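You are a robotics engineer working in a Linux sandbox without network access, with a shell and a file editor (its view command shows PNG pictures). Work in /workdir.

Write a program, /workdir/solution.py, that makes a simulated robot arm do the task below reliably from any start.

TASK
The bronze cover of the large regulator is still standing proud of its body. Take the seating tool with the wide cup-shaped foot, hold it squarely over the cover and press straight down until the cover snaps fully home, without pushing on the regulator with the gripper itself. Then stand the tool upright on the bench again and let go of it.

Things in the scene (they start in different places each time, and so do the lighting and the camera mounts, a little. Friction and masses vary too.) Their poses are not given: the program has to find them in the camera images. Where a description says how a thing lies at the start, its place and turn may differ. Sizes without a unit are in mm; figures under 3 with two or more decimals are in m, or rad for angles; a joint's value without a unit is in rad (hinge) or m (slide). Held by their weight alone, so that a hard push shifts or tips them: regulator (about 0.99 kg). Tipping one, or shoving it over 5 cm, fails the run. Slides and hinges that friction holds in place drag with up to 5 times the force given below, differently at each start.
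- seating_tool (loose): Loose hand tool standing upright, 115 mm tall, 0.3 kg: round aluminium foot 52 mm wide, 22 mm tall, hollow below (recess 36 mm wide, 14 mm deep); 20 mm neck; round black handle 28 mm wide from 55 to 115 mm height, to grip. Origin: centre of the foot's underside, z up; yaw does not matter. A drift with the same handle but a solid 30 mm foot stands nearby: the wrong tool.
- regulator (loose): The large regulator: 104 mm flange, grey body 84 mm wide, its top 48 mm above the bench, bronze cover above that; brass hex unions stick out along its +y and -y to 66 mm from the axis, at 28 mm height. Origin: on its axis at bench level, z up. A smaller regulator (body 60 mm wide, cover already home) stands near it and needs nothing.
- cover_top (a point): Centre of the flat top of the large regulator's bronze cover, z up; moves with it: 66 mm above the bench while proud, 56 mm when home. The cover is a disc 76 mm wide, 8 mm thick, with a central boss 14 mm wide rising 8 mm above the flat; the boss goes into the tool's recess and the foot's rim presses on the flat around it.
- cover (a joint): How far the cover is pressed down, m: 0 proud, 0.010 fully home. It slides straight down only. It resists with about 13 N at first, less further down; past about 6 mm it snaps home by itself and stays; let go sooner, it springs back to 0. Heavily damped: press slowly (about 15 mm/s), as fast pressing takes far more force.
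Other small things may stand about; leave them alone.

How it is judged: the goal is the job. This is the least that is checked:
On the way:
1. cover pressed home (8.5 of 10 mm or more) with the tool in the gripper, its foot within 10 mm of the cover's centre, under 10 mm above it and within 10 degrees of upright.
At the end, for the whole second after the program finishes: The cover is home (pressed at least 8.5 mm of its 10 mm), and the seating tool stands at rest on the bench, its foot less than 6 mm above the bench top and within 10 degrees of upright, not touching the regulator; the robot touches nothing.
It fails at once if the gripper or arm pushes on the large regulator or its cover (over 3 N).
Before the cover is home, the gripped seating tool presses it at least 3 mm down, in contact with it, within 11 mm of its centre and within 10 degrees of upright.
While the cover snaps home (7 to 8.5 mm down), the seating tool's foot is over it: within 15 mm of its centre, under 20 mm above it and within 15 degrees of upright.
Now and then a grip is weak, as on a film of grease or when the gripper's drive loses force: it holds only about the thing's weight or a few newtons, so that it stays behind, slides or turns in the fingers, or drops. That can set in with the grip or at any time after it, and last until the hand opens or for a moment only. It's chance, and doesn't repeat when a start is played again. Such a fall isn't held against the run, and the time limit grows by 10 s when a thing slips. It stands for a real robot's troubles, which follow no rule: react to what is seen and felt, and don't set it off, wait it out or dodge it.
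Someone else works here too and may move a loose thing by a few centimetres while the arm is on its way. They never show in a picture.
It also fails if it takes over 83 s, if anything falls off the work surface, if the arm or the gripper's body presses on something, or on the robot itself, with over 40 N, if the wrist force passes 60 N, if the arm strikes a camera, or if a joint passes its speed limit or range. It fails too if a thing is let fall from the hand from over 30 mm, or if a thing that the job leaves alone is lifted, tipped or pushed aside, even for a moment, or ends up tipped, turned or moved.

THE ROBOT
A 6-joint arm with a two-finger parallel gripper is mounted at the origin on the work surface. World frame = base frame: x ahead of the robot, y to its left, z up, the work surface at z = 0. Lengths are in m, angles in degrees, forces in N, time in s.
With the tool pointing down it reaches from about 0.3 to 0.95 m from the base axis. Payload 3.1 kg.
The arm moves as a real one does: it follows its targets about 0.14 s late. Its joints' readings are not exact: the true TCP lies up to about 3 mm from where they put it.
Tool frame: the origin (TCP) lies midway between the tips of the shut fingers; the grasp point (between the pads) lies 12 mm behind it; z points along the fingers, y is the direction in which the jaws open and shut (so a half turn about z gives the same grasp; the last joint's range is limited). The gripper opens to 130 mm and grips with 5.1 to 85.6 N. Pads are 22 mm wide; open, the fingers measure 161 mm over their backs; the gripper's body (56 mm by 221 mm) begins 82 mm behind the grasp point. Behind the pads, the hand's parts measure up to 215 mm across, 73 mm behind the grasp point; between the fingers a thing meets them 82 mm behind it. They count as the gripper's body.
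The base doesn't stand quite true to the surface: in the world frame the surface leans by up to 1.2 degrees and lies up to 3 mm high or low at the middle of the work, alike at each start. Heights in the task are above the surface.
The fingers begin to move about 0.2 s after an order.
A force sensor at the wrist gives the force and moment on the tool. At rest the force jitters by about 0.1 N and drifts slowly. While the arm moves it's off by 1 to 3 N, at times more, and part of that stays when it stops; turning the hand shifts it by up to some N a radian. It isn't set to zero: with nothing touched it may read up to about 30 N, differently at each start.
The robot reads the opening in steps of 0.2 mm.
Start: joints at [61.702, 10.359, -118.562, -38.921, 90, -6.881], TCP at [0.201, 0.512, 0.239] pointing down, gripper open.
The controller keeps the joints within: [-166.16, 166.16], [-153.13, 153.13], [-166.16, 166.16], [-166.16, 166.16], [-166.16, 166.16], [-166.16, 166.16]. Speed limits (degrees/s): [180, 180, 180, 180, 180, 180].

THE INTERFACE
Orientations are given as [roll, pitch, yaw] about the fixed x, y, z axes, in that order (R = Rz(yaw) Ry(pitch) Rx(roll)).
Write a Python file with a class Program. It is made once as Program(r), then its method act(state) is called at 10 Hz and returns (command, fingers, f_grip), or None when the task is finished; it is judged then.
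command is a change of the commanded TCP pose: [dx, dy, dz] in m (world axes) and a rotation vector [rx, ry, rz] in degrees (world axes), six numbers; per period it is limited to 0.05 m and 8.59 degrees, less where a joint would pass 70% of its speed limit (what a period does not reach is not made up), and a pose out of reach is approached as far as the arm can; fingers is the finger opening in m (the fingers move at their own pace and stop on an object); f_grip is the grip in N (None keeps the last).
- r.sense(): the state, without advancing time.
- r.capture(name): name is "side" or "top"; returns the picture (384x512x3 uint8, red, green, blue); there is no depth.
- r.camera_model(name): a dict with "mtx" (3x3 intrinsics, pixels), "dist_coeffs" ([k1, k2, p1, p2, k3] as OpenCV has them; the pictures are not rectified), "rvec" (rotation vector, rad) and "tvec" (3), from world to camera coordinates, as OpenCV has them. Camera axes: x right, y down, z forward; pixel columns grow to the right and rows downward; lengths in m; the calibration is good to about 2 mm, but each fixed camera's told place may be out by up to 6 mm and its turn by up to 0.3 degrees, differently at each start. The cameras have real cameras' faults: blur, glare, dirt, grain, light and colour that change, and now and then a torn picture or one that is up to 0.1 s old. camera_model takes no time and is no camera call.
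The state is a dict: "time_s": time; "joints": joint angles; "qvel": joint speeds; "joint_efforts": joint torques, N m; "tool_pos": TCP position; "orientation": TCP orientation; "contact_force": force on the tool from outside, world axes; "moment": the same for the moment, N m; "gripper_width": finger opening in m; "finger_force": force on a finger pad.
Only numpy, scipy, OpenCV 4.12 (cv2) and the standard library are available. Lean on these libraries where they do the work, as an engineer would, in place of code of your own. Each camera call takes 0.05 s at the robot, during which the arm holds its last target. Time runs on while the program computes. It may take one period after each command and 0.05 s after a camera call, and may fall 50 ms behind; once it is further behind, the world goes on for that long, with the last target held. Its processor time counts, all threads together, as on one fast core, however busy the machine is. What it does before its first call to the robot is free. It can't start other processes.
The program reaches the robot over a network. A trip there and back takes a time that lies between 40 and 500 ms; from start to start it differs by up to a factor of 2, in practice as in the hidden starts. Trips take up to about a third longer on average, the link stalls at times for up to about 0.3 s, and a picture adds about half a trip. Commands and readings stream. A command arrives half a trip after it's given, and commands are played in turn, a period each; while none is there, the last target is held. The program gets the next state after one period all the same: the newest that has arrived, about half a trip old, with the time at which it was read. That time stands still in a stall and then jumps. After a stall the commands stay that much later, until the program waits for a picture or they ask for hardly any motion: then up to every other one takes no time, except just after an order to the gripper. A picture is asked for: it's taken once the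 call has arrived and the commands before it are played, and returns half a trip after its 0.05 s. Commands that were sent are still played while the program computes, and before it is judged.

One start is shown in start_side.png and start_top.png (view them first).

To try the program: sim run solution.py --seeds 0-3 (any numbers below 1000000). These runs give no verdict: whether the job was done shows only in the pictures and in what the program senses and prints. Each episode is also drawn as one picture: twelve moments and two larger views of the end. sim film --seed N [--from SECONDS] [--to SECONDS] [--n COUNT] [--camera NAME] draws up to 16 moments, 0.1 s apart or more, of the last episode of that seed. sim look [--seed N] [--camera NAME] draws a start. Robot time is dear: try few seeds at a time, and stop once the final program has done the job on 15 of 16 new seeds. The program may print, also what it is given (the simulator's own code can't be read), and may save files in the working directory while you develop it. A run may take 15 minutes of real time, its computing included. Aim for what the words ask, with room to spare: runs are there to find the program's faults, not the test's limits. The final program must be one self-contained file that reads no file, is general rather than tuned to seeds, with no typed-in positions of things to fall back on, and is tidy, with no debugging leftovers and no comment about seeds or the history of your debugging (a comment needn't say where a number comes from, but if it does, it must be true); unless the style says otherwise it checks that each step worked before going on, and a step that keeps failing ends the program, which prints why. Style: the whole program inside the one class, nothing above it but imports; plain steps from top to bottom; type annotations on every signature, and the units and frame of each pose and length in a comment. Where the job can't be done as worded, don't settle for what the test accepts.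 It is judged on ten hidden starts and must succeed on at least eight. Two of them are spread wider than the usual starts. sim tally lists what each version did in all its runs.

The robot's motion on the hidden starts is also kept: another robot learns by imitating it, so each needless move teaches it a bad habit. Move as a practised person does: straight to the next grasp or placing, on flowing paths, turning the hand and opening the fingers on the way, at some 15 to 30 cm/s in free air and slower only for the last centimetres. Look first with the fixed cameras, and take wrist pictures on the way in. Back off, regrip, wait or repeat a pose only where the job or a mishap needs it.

View /workdir/start_side.png

View /workdir/start_top.png

```bash
cd /workdir; ls -la; sim --help; sim run --help; sim look --help; nproc; python3 -V
```

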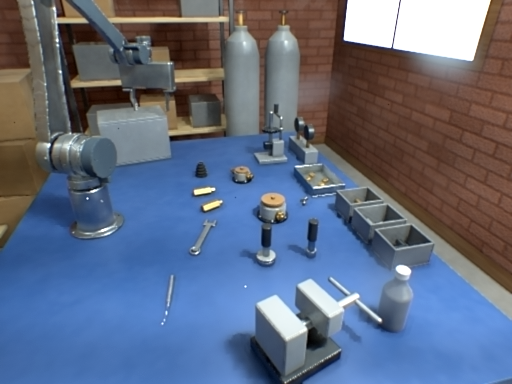

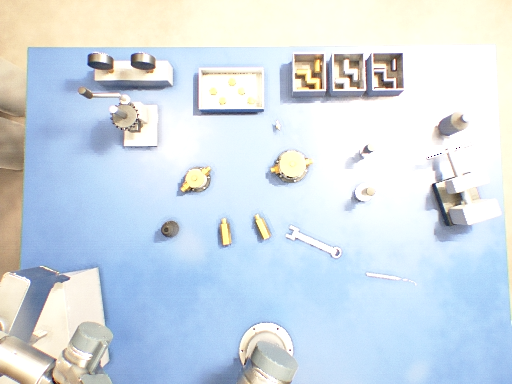

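```text
total 488
drwxr-xr-x  3 agent agent   4096 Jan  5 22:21 .
drwxr-xr-x 23 root  root    4096 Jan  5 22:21 ..
drwxr-xr-x  2 agent agent   4096 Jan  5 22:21 pics
-rw-r--r--  1 agent agent 243122 Jan  1  1970 start_side.png
-rw-r--r--  1 agent agent 237947 Jan  1  1970 start_top.png
usage: sim [-h] {run,look,film,tally} ...

positional arguments:
  {run,look,film,tally}

options:
  -h, --help            show this help message and exit
usage: sim run [-h] [--seeds SEEDS] [--film] program

positional arguments:
  program

options:
  -h, --help     show this help message and exit
  --seeds SEEDS
  --film
usage: sim look [-h] [--seed SEED] [--camera CAMERA]

options:
  -h, --help       show this help message and exit
  --seed SEED
  --camera CAMERA
4
Python 3.13.15
```

```bash
cd /workdir; mkdir -p data; cat > cap.py <<'E'
import numpy as np, pickle, time, os
class Program:
    def __init__(s,r):
        s.r=r
    def act(s,st):
        r=s.r
        d={'cam':{n:r.camera_model(n) for n in('side','top')},'st':st,'im':{'side':[],'top':[]}}
        for i in range(3):
            for n in('side','top'):
                d['im'][n].append(r.capture(n)); print(n,r.sense()['time_s'],end=' ')
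        k=len(os.listdir('/workdir/data'))
        if k<2: print(d['cam'],st)
        pickle.dump(d,open('/workdir/data/%d.pkl'%(time.time()*1000),'wb'))
        return None
E
time sim run cap.py --seeds 0-3; ls data pics; time sim look --seed 5; sim tally
```

```text
seed 0: ran (3.05 s)
  peaks (forces smoothed over 0.04 s; joint_speed as a share of its limit): {'wrist_N': 0.02, 'joint_speed': 0.0}
  printed:
    side 0.2 top 0.525 side 0.8167 top 1.0833 side 1.3833 top 1.675 
seed 1: ran (3.23 s)
  peaks (forces smoothed over 0.04 s; joint_speed as a share of its limit): {'wrist_N': 0.02, 'joint_speed': 0.0}
  printed:
    side 0.225 top 0.5417 side 0.9 top 1.2083 side 1.5417 top 1.8417 
seed 2: ran (2.86 s)
  peaks (forces smoothed over 0.04 s; joint_speed as a share of its limit): {'wrist_N': 0.02, 'joint_speed': 0.0}
  printed:
    side 0.25 top 0.4833 side 0.7583 top 1.0167 side 1.2417 top 1.4917 {'side': {'mtx': array([[351.616,   0.   , 255.5  ],
           [  0.   , 351.616, 191.5  ],
           [  0.   ,   0.   ,   1.   ]]), 'dist_coeffs': array([-0.05,  0.06,  0.  ,  0.  ,  0.  ]), 'rvec': array([ 2.03570276, -0.25910343,  0.17331485]), 'tvec': array([-0.50642076,  0.1254722 ,  1.09848404])}, 'top': {'mtx': array([[391.36,   0.  , 280.46],
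           [  0.  , 391.36, 178.46],
           [  0.  ,   0.  ,   1.  ]]), 'dist_coeffs': array([0.0271, 0.    , 0.    , 0.    , 0.    ]), 'rvec': array([ 2.17755213, -2.17508814,  0.0397628 ]), 'tvec': array([-0.01673852,  0.50974155,  1.18978888])}} {'time_s': 0.0, 'joints': array([  61.7884837 ,   10.35975512, -118.56684198,  -38.77685345,
             90.13484184,   -6.8794519 ]), 'qvel': array([-0.04771933, -0.07888777,  0.13684125,  0.07615452,  0.11705523,
           -0.13558555]), 'joint_efforts': array([-2.71634815e-01, -2.62176731e+01,  1.86290893e+01, -4.47937116e+00,
            2.03967455e-01, -4.56847881e-03]), 'tool_pos': array([0.19922339, 0.51203469, 0.23798387]), 'orientation': array([-1.79848193e+02,  1.32514100e-01,  6.86679349e+01]), 'contact_force': array([ -0.63885338,  -6.0650366 , -23.81899386]), 'moment': array([ 0.21352027,  0.32316183, -0.08675207]), 'finger_force': 0.0, 'gripper_width': 0.13032}
seed 3: ran (2.96 s)
  peaks (forces smoothed over 0.04 s; joint_speed as a share of its limit): {'wrist_N': 0.02, 'joint_speed': 0.0}
  printed:
    side 0.2 top 0.4583 side 0.7333 top 1.0083 side 1.2917 top 1.5833 {'side': {'mtx': array([[351.616,   0.   , 255.5  ],
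           [  0.   , 351.616, 191.5  ],
           [  0.   ,   0.   ,   1.   ]]), 'dist_coeffs': array([-0.05,  0.06,  0.  ,  0.  ,  0.  ]), 'rvec': array([ 2.05516815, -0.2482008 ,  0.1486549 ]), 'tvec': array([-0.49686729,  0.09748701,  1.10100661])}, 'top': {'mtx': array([[391.36,   0.  , 280.46],
           [  0.  , 391.36, 178.46],
           [  0.  ,   0.  ,   1.  ]]), 'dist_coeffs': array([0.0271, 0.    , 0.    , 0.    , 0.    ]), 'rvec': array([ 2.22306297, -2.19025324,  0.02794578]), 'tvec': array([-0.05641171,  0.49617211,  1.23827655])}} {'time_s': 0.0, 'joints': array([  61.78813181,   10.35968983, -118.56720436,  -38.77689468,
             90.1357249 ,   -6.87993415]), 'qvel': array([-0.07499788,  0.07809187,  0.04963491,  0.10912706, -0.01603407,
           -0.09668724]), 'joint_efforts': array([-2.76922804e-01, -2.62270299e+01,  1.86276659e+01, -4.47228294e+00,
            2.06948870e-01, -9.23423858e-04]), 'tool_pos': array([0.19922191, 0.51203281, 0.23798172]), 'orientation': array([-1.79847284e+02,  1.32661067e-01,  6.86680651e+01]), 'contact_force': array([ 7.79889508, -0.07722358,  0.63873375]), 'moment': array([-0.00332339, -0.10138431, -0.049609  ]), 'finger_force': 0.0, 'gripper_width': 0.13032}
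4 run
data:
1799187748475.pkl
1799187748789.pkl
1799187748933.pkl
1799187749045.pkl

pics:
picture: /workdir/pics/look_1.png
version 1, cap.py: 4 runs, on seeds 0-3; peak wrist force 0 N, highest fall 0 mm, largest shift of a thing to be left alone 0 mm
The program as it stands hasn't run.

real	0m8.474s
user	0m0.033s
sys	0m0.005s

real	0m2.510s
user	0m0.027s
sys	0m0.009s
```

```bash
cd /workdir; ls -la pics . ; python3 -c "
import cv2,pickle,glob,numpy as np
print(cv2.imread('pics/look_1.png').shape)
rows=[]
for f in sorted(glob.glob('data/*')):
    d=pickle.load(open(f,'rb'))
    rows.append(np.hstack([d['im']['side'][0],d['im']['top'][0],d['im']['top'][1]]))
    for n in d['cam']:
        c=d['cam'][n];R=cv2.Rodrigues(c['rvec'])[0];print(n,-R.T@c['tvec'])
cv2.imwrite('m.png',np.vstack(rows)[...,::-1])
"
```

View /workdir/m.png

View /workdir/pics/look_1.png

```text
.:
total 496
drwxr-xr-x  4 agent agent   4096 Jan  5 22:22 .
drwxr-xr-x 23 root  root    4096 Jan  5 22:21 ..
-rw-r--r--  1 agent agent    542 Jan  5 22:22 cap.py
drwxr-xr-x  2 agent agent   4096 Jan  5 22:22 data
drwxr-xr-x  2 agent agent   4096 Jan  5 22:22 pics
-rw-r--r--  1 agent agent 243122 Jan  1  1970 start_side.png
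-rw-r--r--  1 agent agent 237947 Jan  1  1970 start_top.png

pics:
total 288
drwxr-xr-x 2 agent agent   4096 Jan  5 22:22 .
drwxr-xr-x 4 agent agent   4096 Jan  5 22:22 ..
-rw-r--r-- 1 agent agent 285561 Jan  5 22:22 look_1.png
(384, 512, 3)
side [ 0.26245456 -1.01374198  0.60995179]
top [ 0.46299423 -0.05173462  1.25126245]
side [ 0.24667153 -1.01586192  0.62132935]
top [ 0.43363391 -0.04834348  1.21874475]
side [ 0.24513966 -1.02422166  0.61743706]
top [ 0.43668959 -0.04029697  1.23553964]
side [ 0.26155819 -1.02680309  0.61304046]
top [ 0.43579666 -0.01968979  1.21735976]
```

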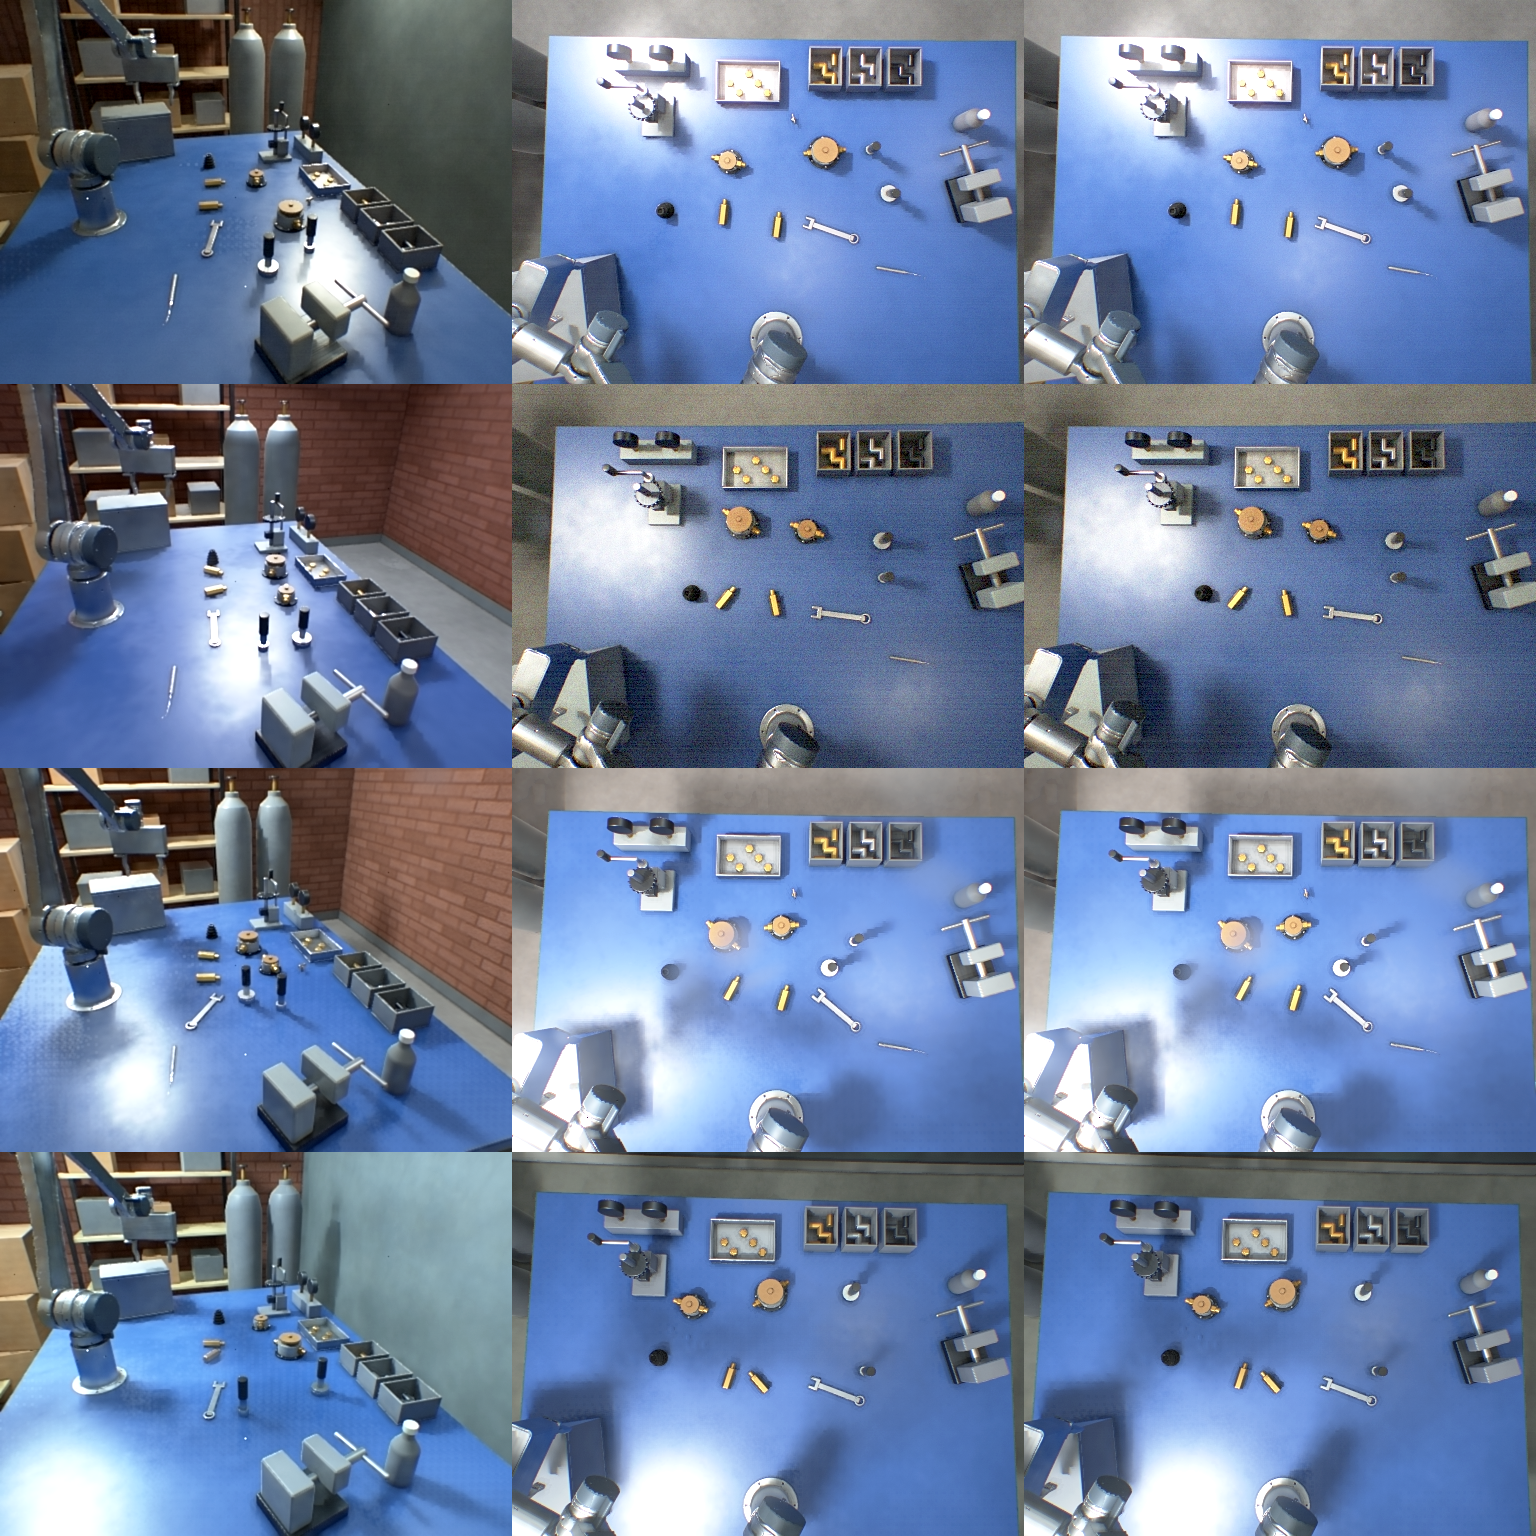

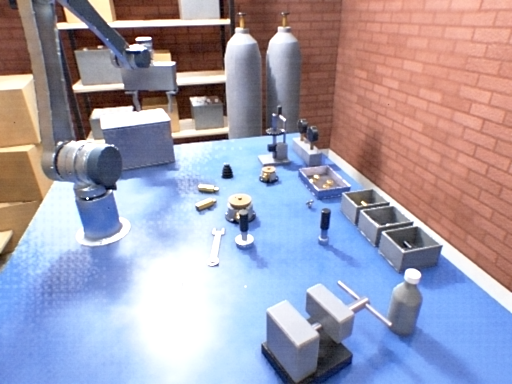

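```bash
cd /workdir; sed -i 's/range(3)/range(2)/; s/if k<2: print.*/pass/' cap.py; sim run cap.py --seeds 4-27 | grep -E "side|seed"| paste - - ; python3 -c "
import cv2,pickle,glob,numpy as np
S=[];T=[]
for f in sorted(glob.glob('data/*')):
    d=pickle.load(open(f,'rb'))
    S.append(cv2.resize(d['im']['side'][0][140:300,180:380],None,fx=2,fy=2,interpolation=cv2.INTER_CUBIC))
    T.append(cv2.resize(d['im']['top'][0][90:250,150:420],None,fx=1.8,fy=1.8,interpolation=cv2.INTER_CUBIC))
cv2.imwrite('ms.png',np.vstack([np.hstack(S[i:i+4]) for i in range(4,28,4)])[...,::-1])
cv2.imwrite('mt.png',np.vstack([np.hstack(T[i:i+4]) for i in range(4,28,4)])[...,::-1])
"
```

View /workdir/ms.png

View /workdir/mt.png

```text
seed 4: ran (2.48 s)	    side 0.225 top 0.4917 side 0.8083 top 1.0833 
seed 5: ran (2.68 s)	    side 0.4333 top 0.7083 side 1.0 top 1.2917 
seed 6: ran (2.26 s)	    side 0.175 top 0.4167 side 0.65 top 0.8833 
seed 7: ran (2.41 s)	    side 0.1917 top 0.475 side 0.775 top 1.025 
seed 8: ran (2.83 s)	    side 0.2917 top 0.65 side 1.0583 top 1.425 
seed 9: ran (2.95 s)	    side 0.2833 top 0.675 side 1.1083 top 1.5333 
seed 10: ran (2.96 s)	    side 0.3 top 0.6833 side 1.1417 top 1.525 
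seed 11: ran (2.63 s)	    side 0.25 top 0.5667 side 0.8833 top 1.2333 
seed 12: ran (2.37 s)	    side 0.175 top 0.4583 side 0.7083 top 1.0 
seed 13: ran (2.29 s)	    side 0.1583 top 0.425 side 0.6583 top 0.9333 
seed 14: ran (2.29 s)	    side 0.2 top 0.4417 side 0.6667 top 0.9167 
seed 15: ran (2.62 s)	    side 0.2667 top 0.575 side 0.9 top 1.225 
seed 16: ran (2.87 s)	    side 0.3 top 0.6833 side 1.075 top 1.4167 
seed 17: ran (2.83 s)	    side 0.275 top 0.6167 side 1.05 top 1.4167 
seed 18: ran (2.42 s)	    side 0.1917 top 0.4833 side 0.7333 top 1.05 
seed 19: ran (3.09 s)	    side 0.3417 top 0.7667 side 1.2 top 1.6667 
seed 20: ran (2.53 s)	    side 0.225 top 0.5333 side 0.8333 top 1.1417 
seed 21: ran (2.42 s)	    side 0.2083 top 0.4833 side 0.7667 top 1.0417 
seed 22: ran (2.93 s)	    side 0.2917 top 0.7 side 1.125 top 1.5167 
seed 23: ran (2.73 s)	    side 0.2583 top 0.6167 side 0.9667 top 1.3167 
seed 24: ran (2.35 s)	    side 0.2083 top 0.4667 side 0.7333 top 0.9833 
seed 25: ran (2.65 s)	    side 0.2417 top 0.5833 side 0.8833 top 1.2417 
seed 26: ran (2.44 s)	    side 0.2083 top 0.4583 side 0.775 top 1.075 
seed 27: ran (2.84 s)	    side 0.2333 top 0.6333 side 1.025 top 1.4417
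```

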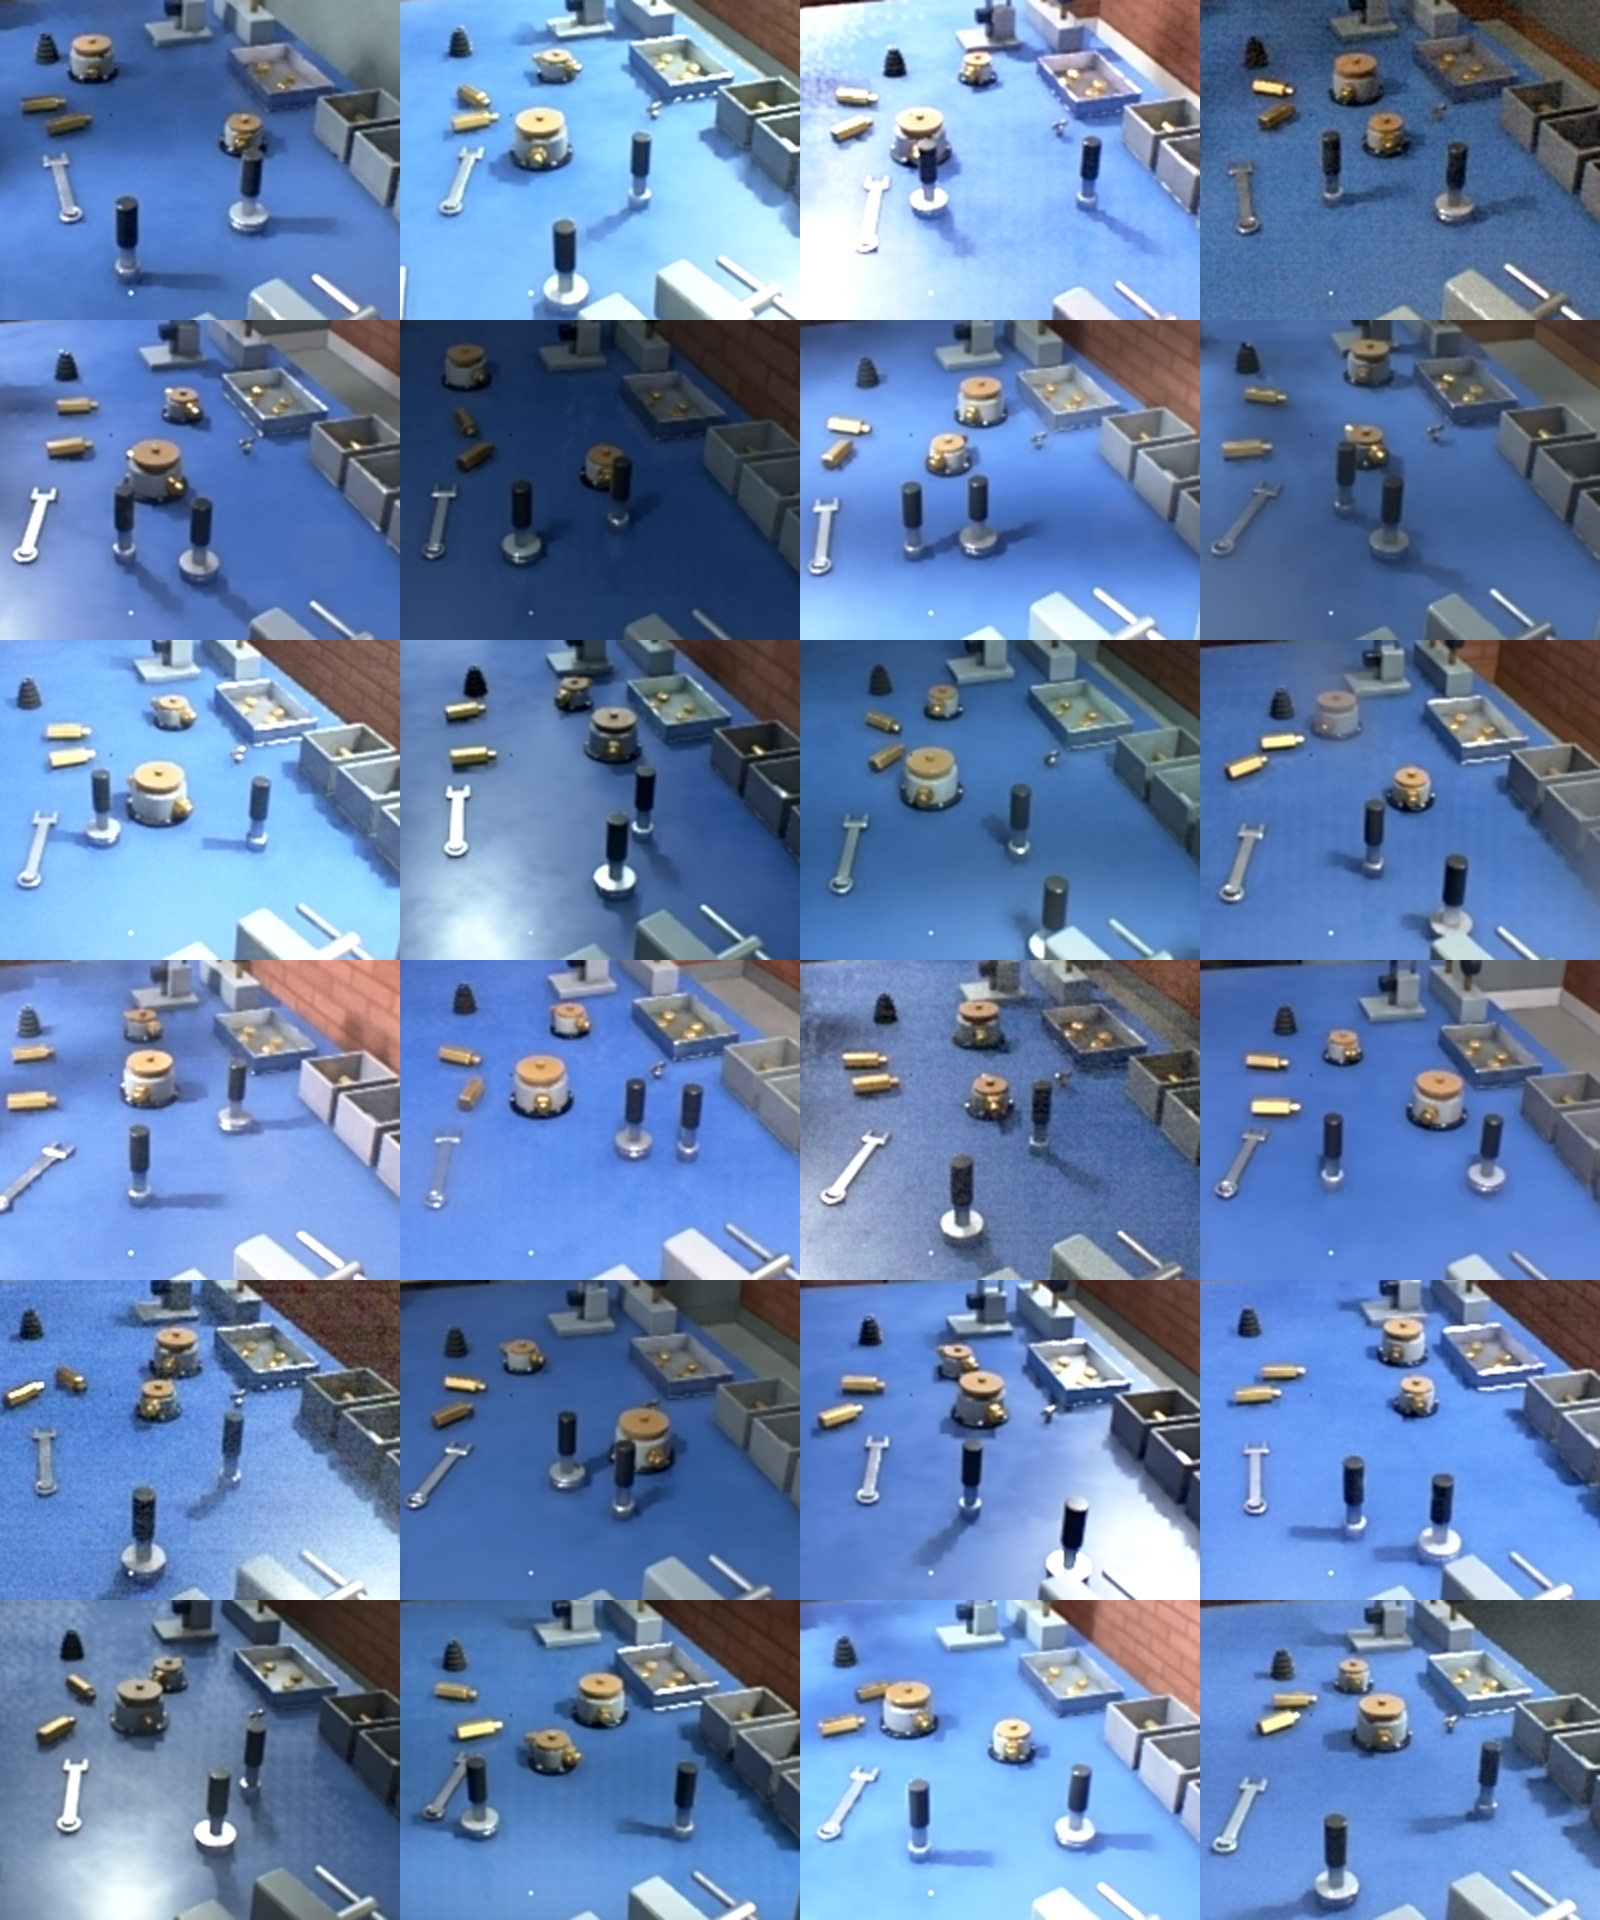

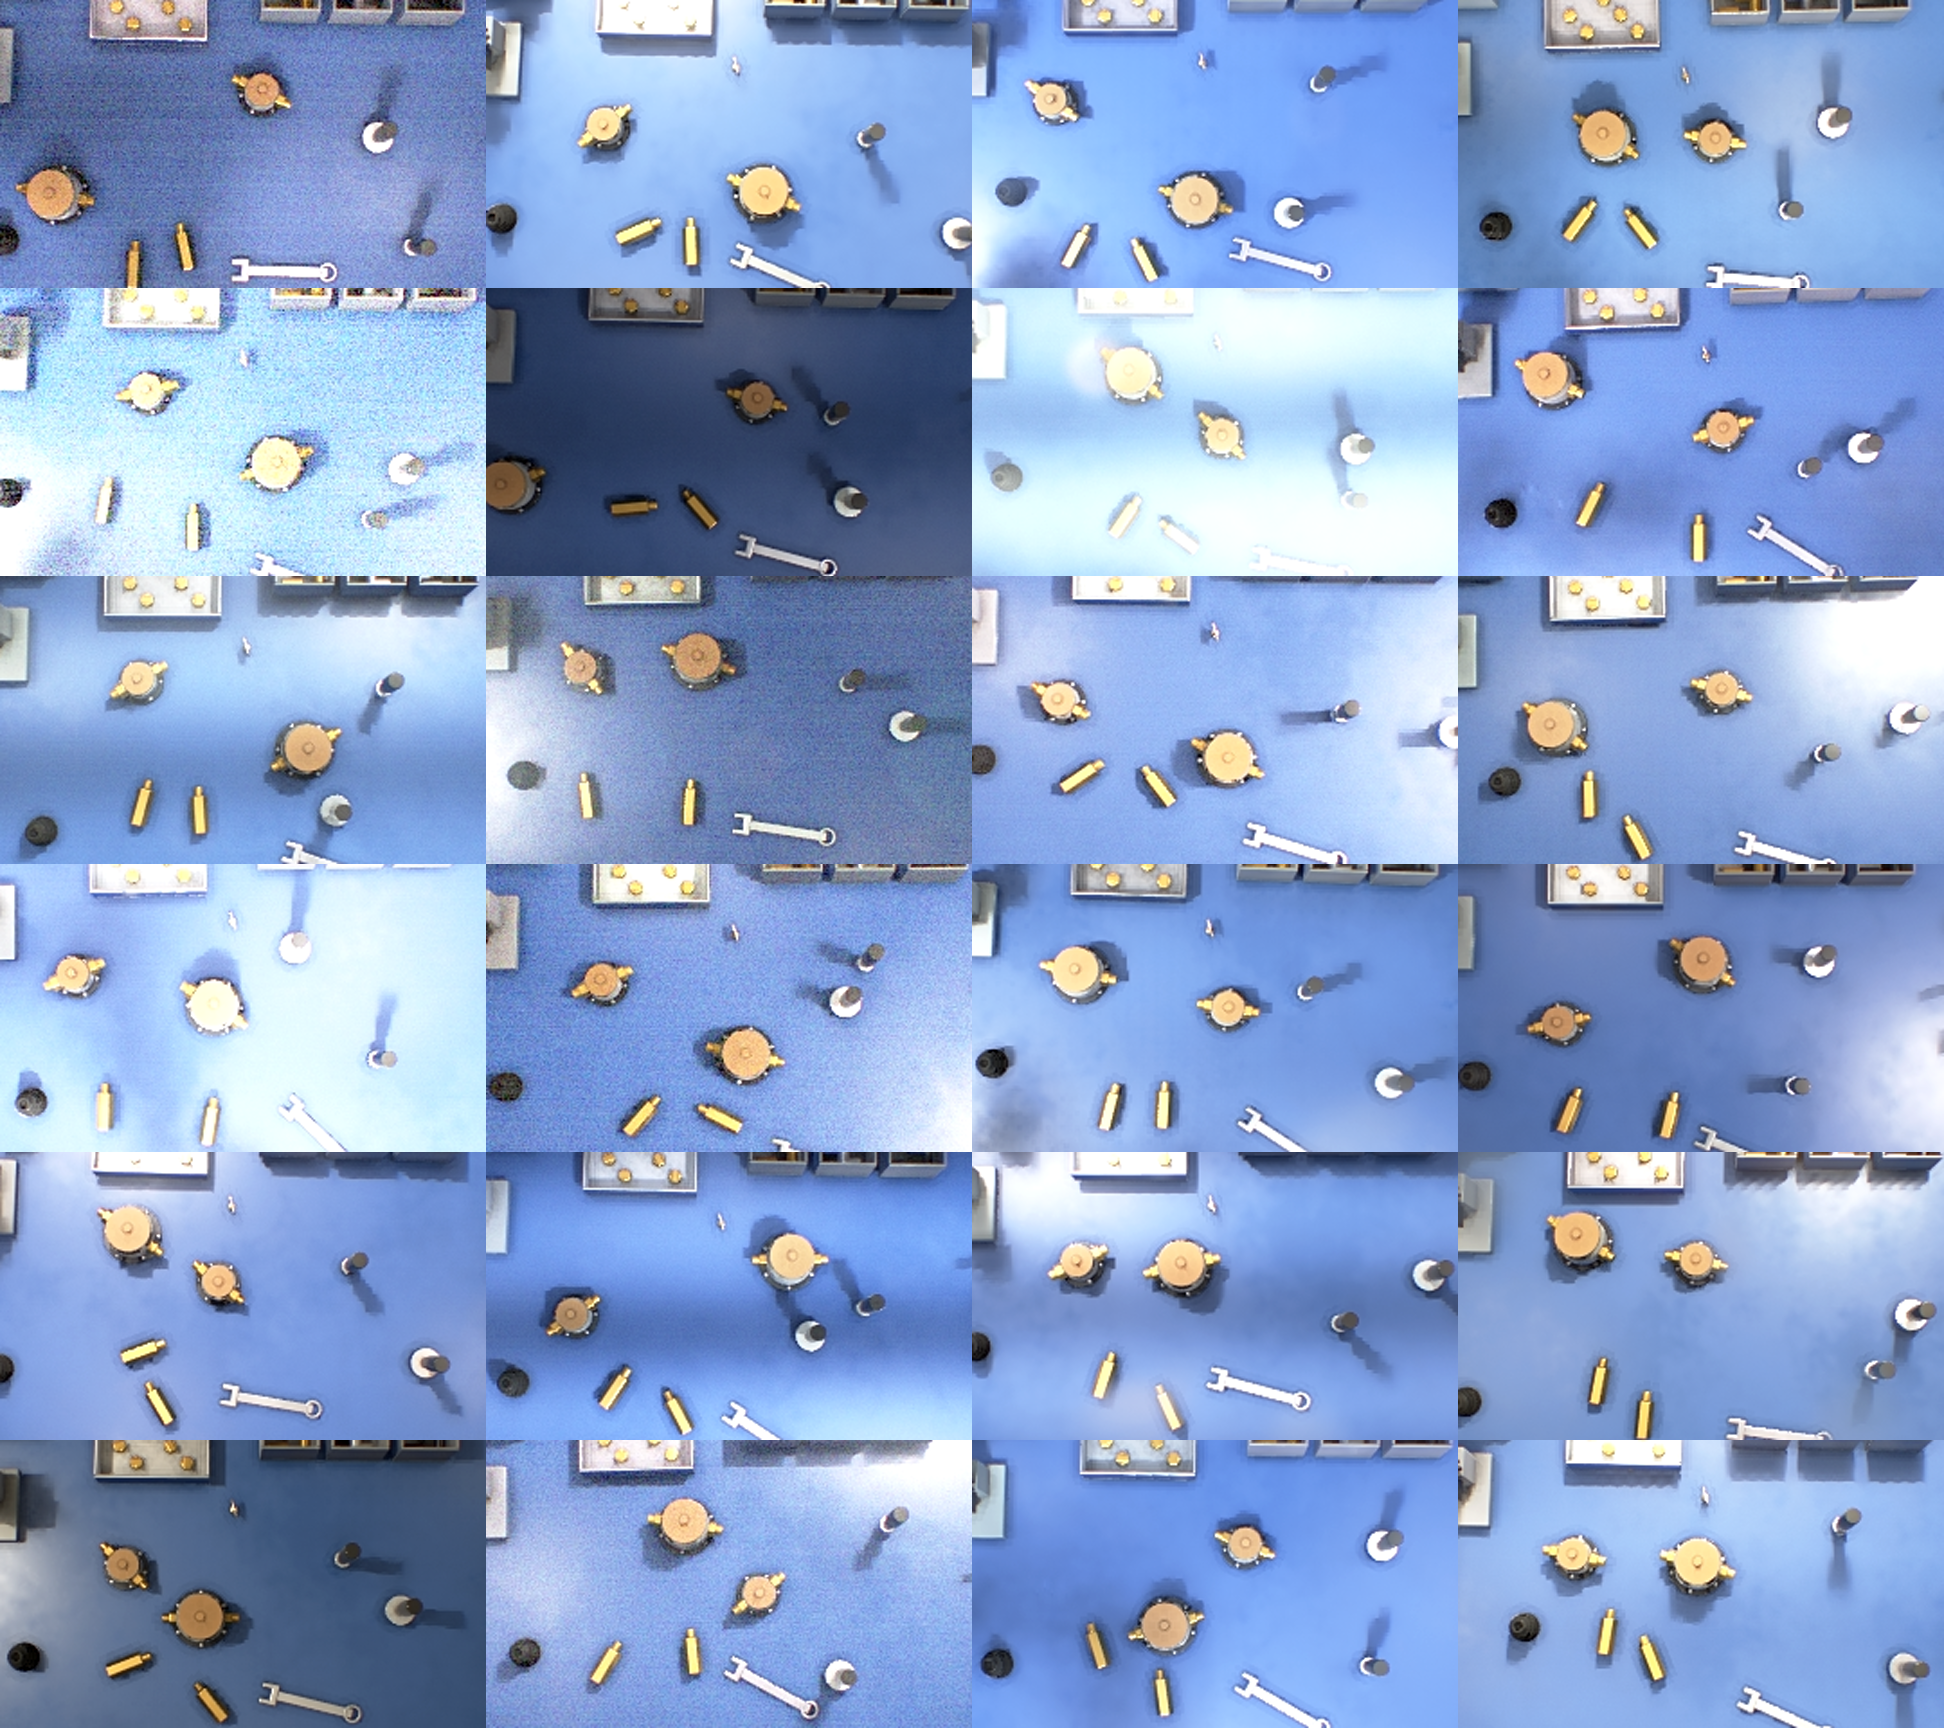

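```bash
cd /workdir; python3 -c "
import cv2,pickle,glob,numpy as np
F=sorted(glob.glob('data/*'))
d=pickle.load(open(F[5],'rb'));e=pickle.load(open(F[19],'rb'))
z=lambda a,k=8:cv2.resize(a,None,fx=k,fy=k,interpolation=cv2.INTER_CUBIC)
a=np.hstack([z(d['im']['side'][0][185:300,225:325]),z(e['im']['side'][0][160:275,235:335])])
b=np.hstack([z(e['im']['top'][0][115:175,260:360]),z(e['im']['side'][0][55:115,100:200])])
cv2.imwrite('m.png',np.vstack([a,b])[...,::-1])
"
```

View /workdir/m.png

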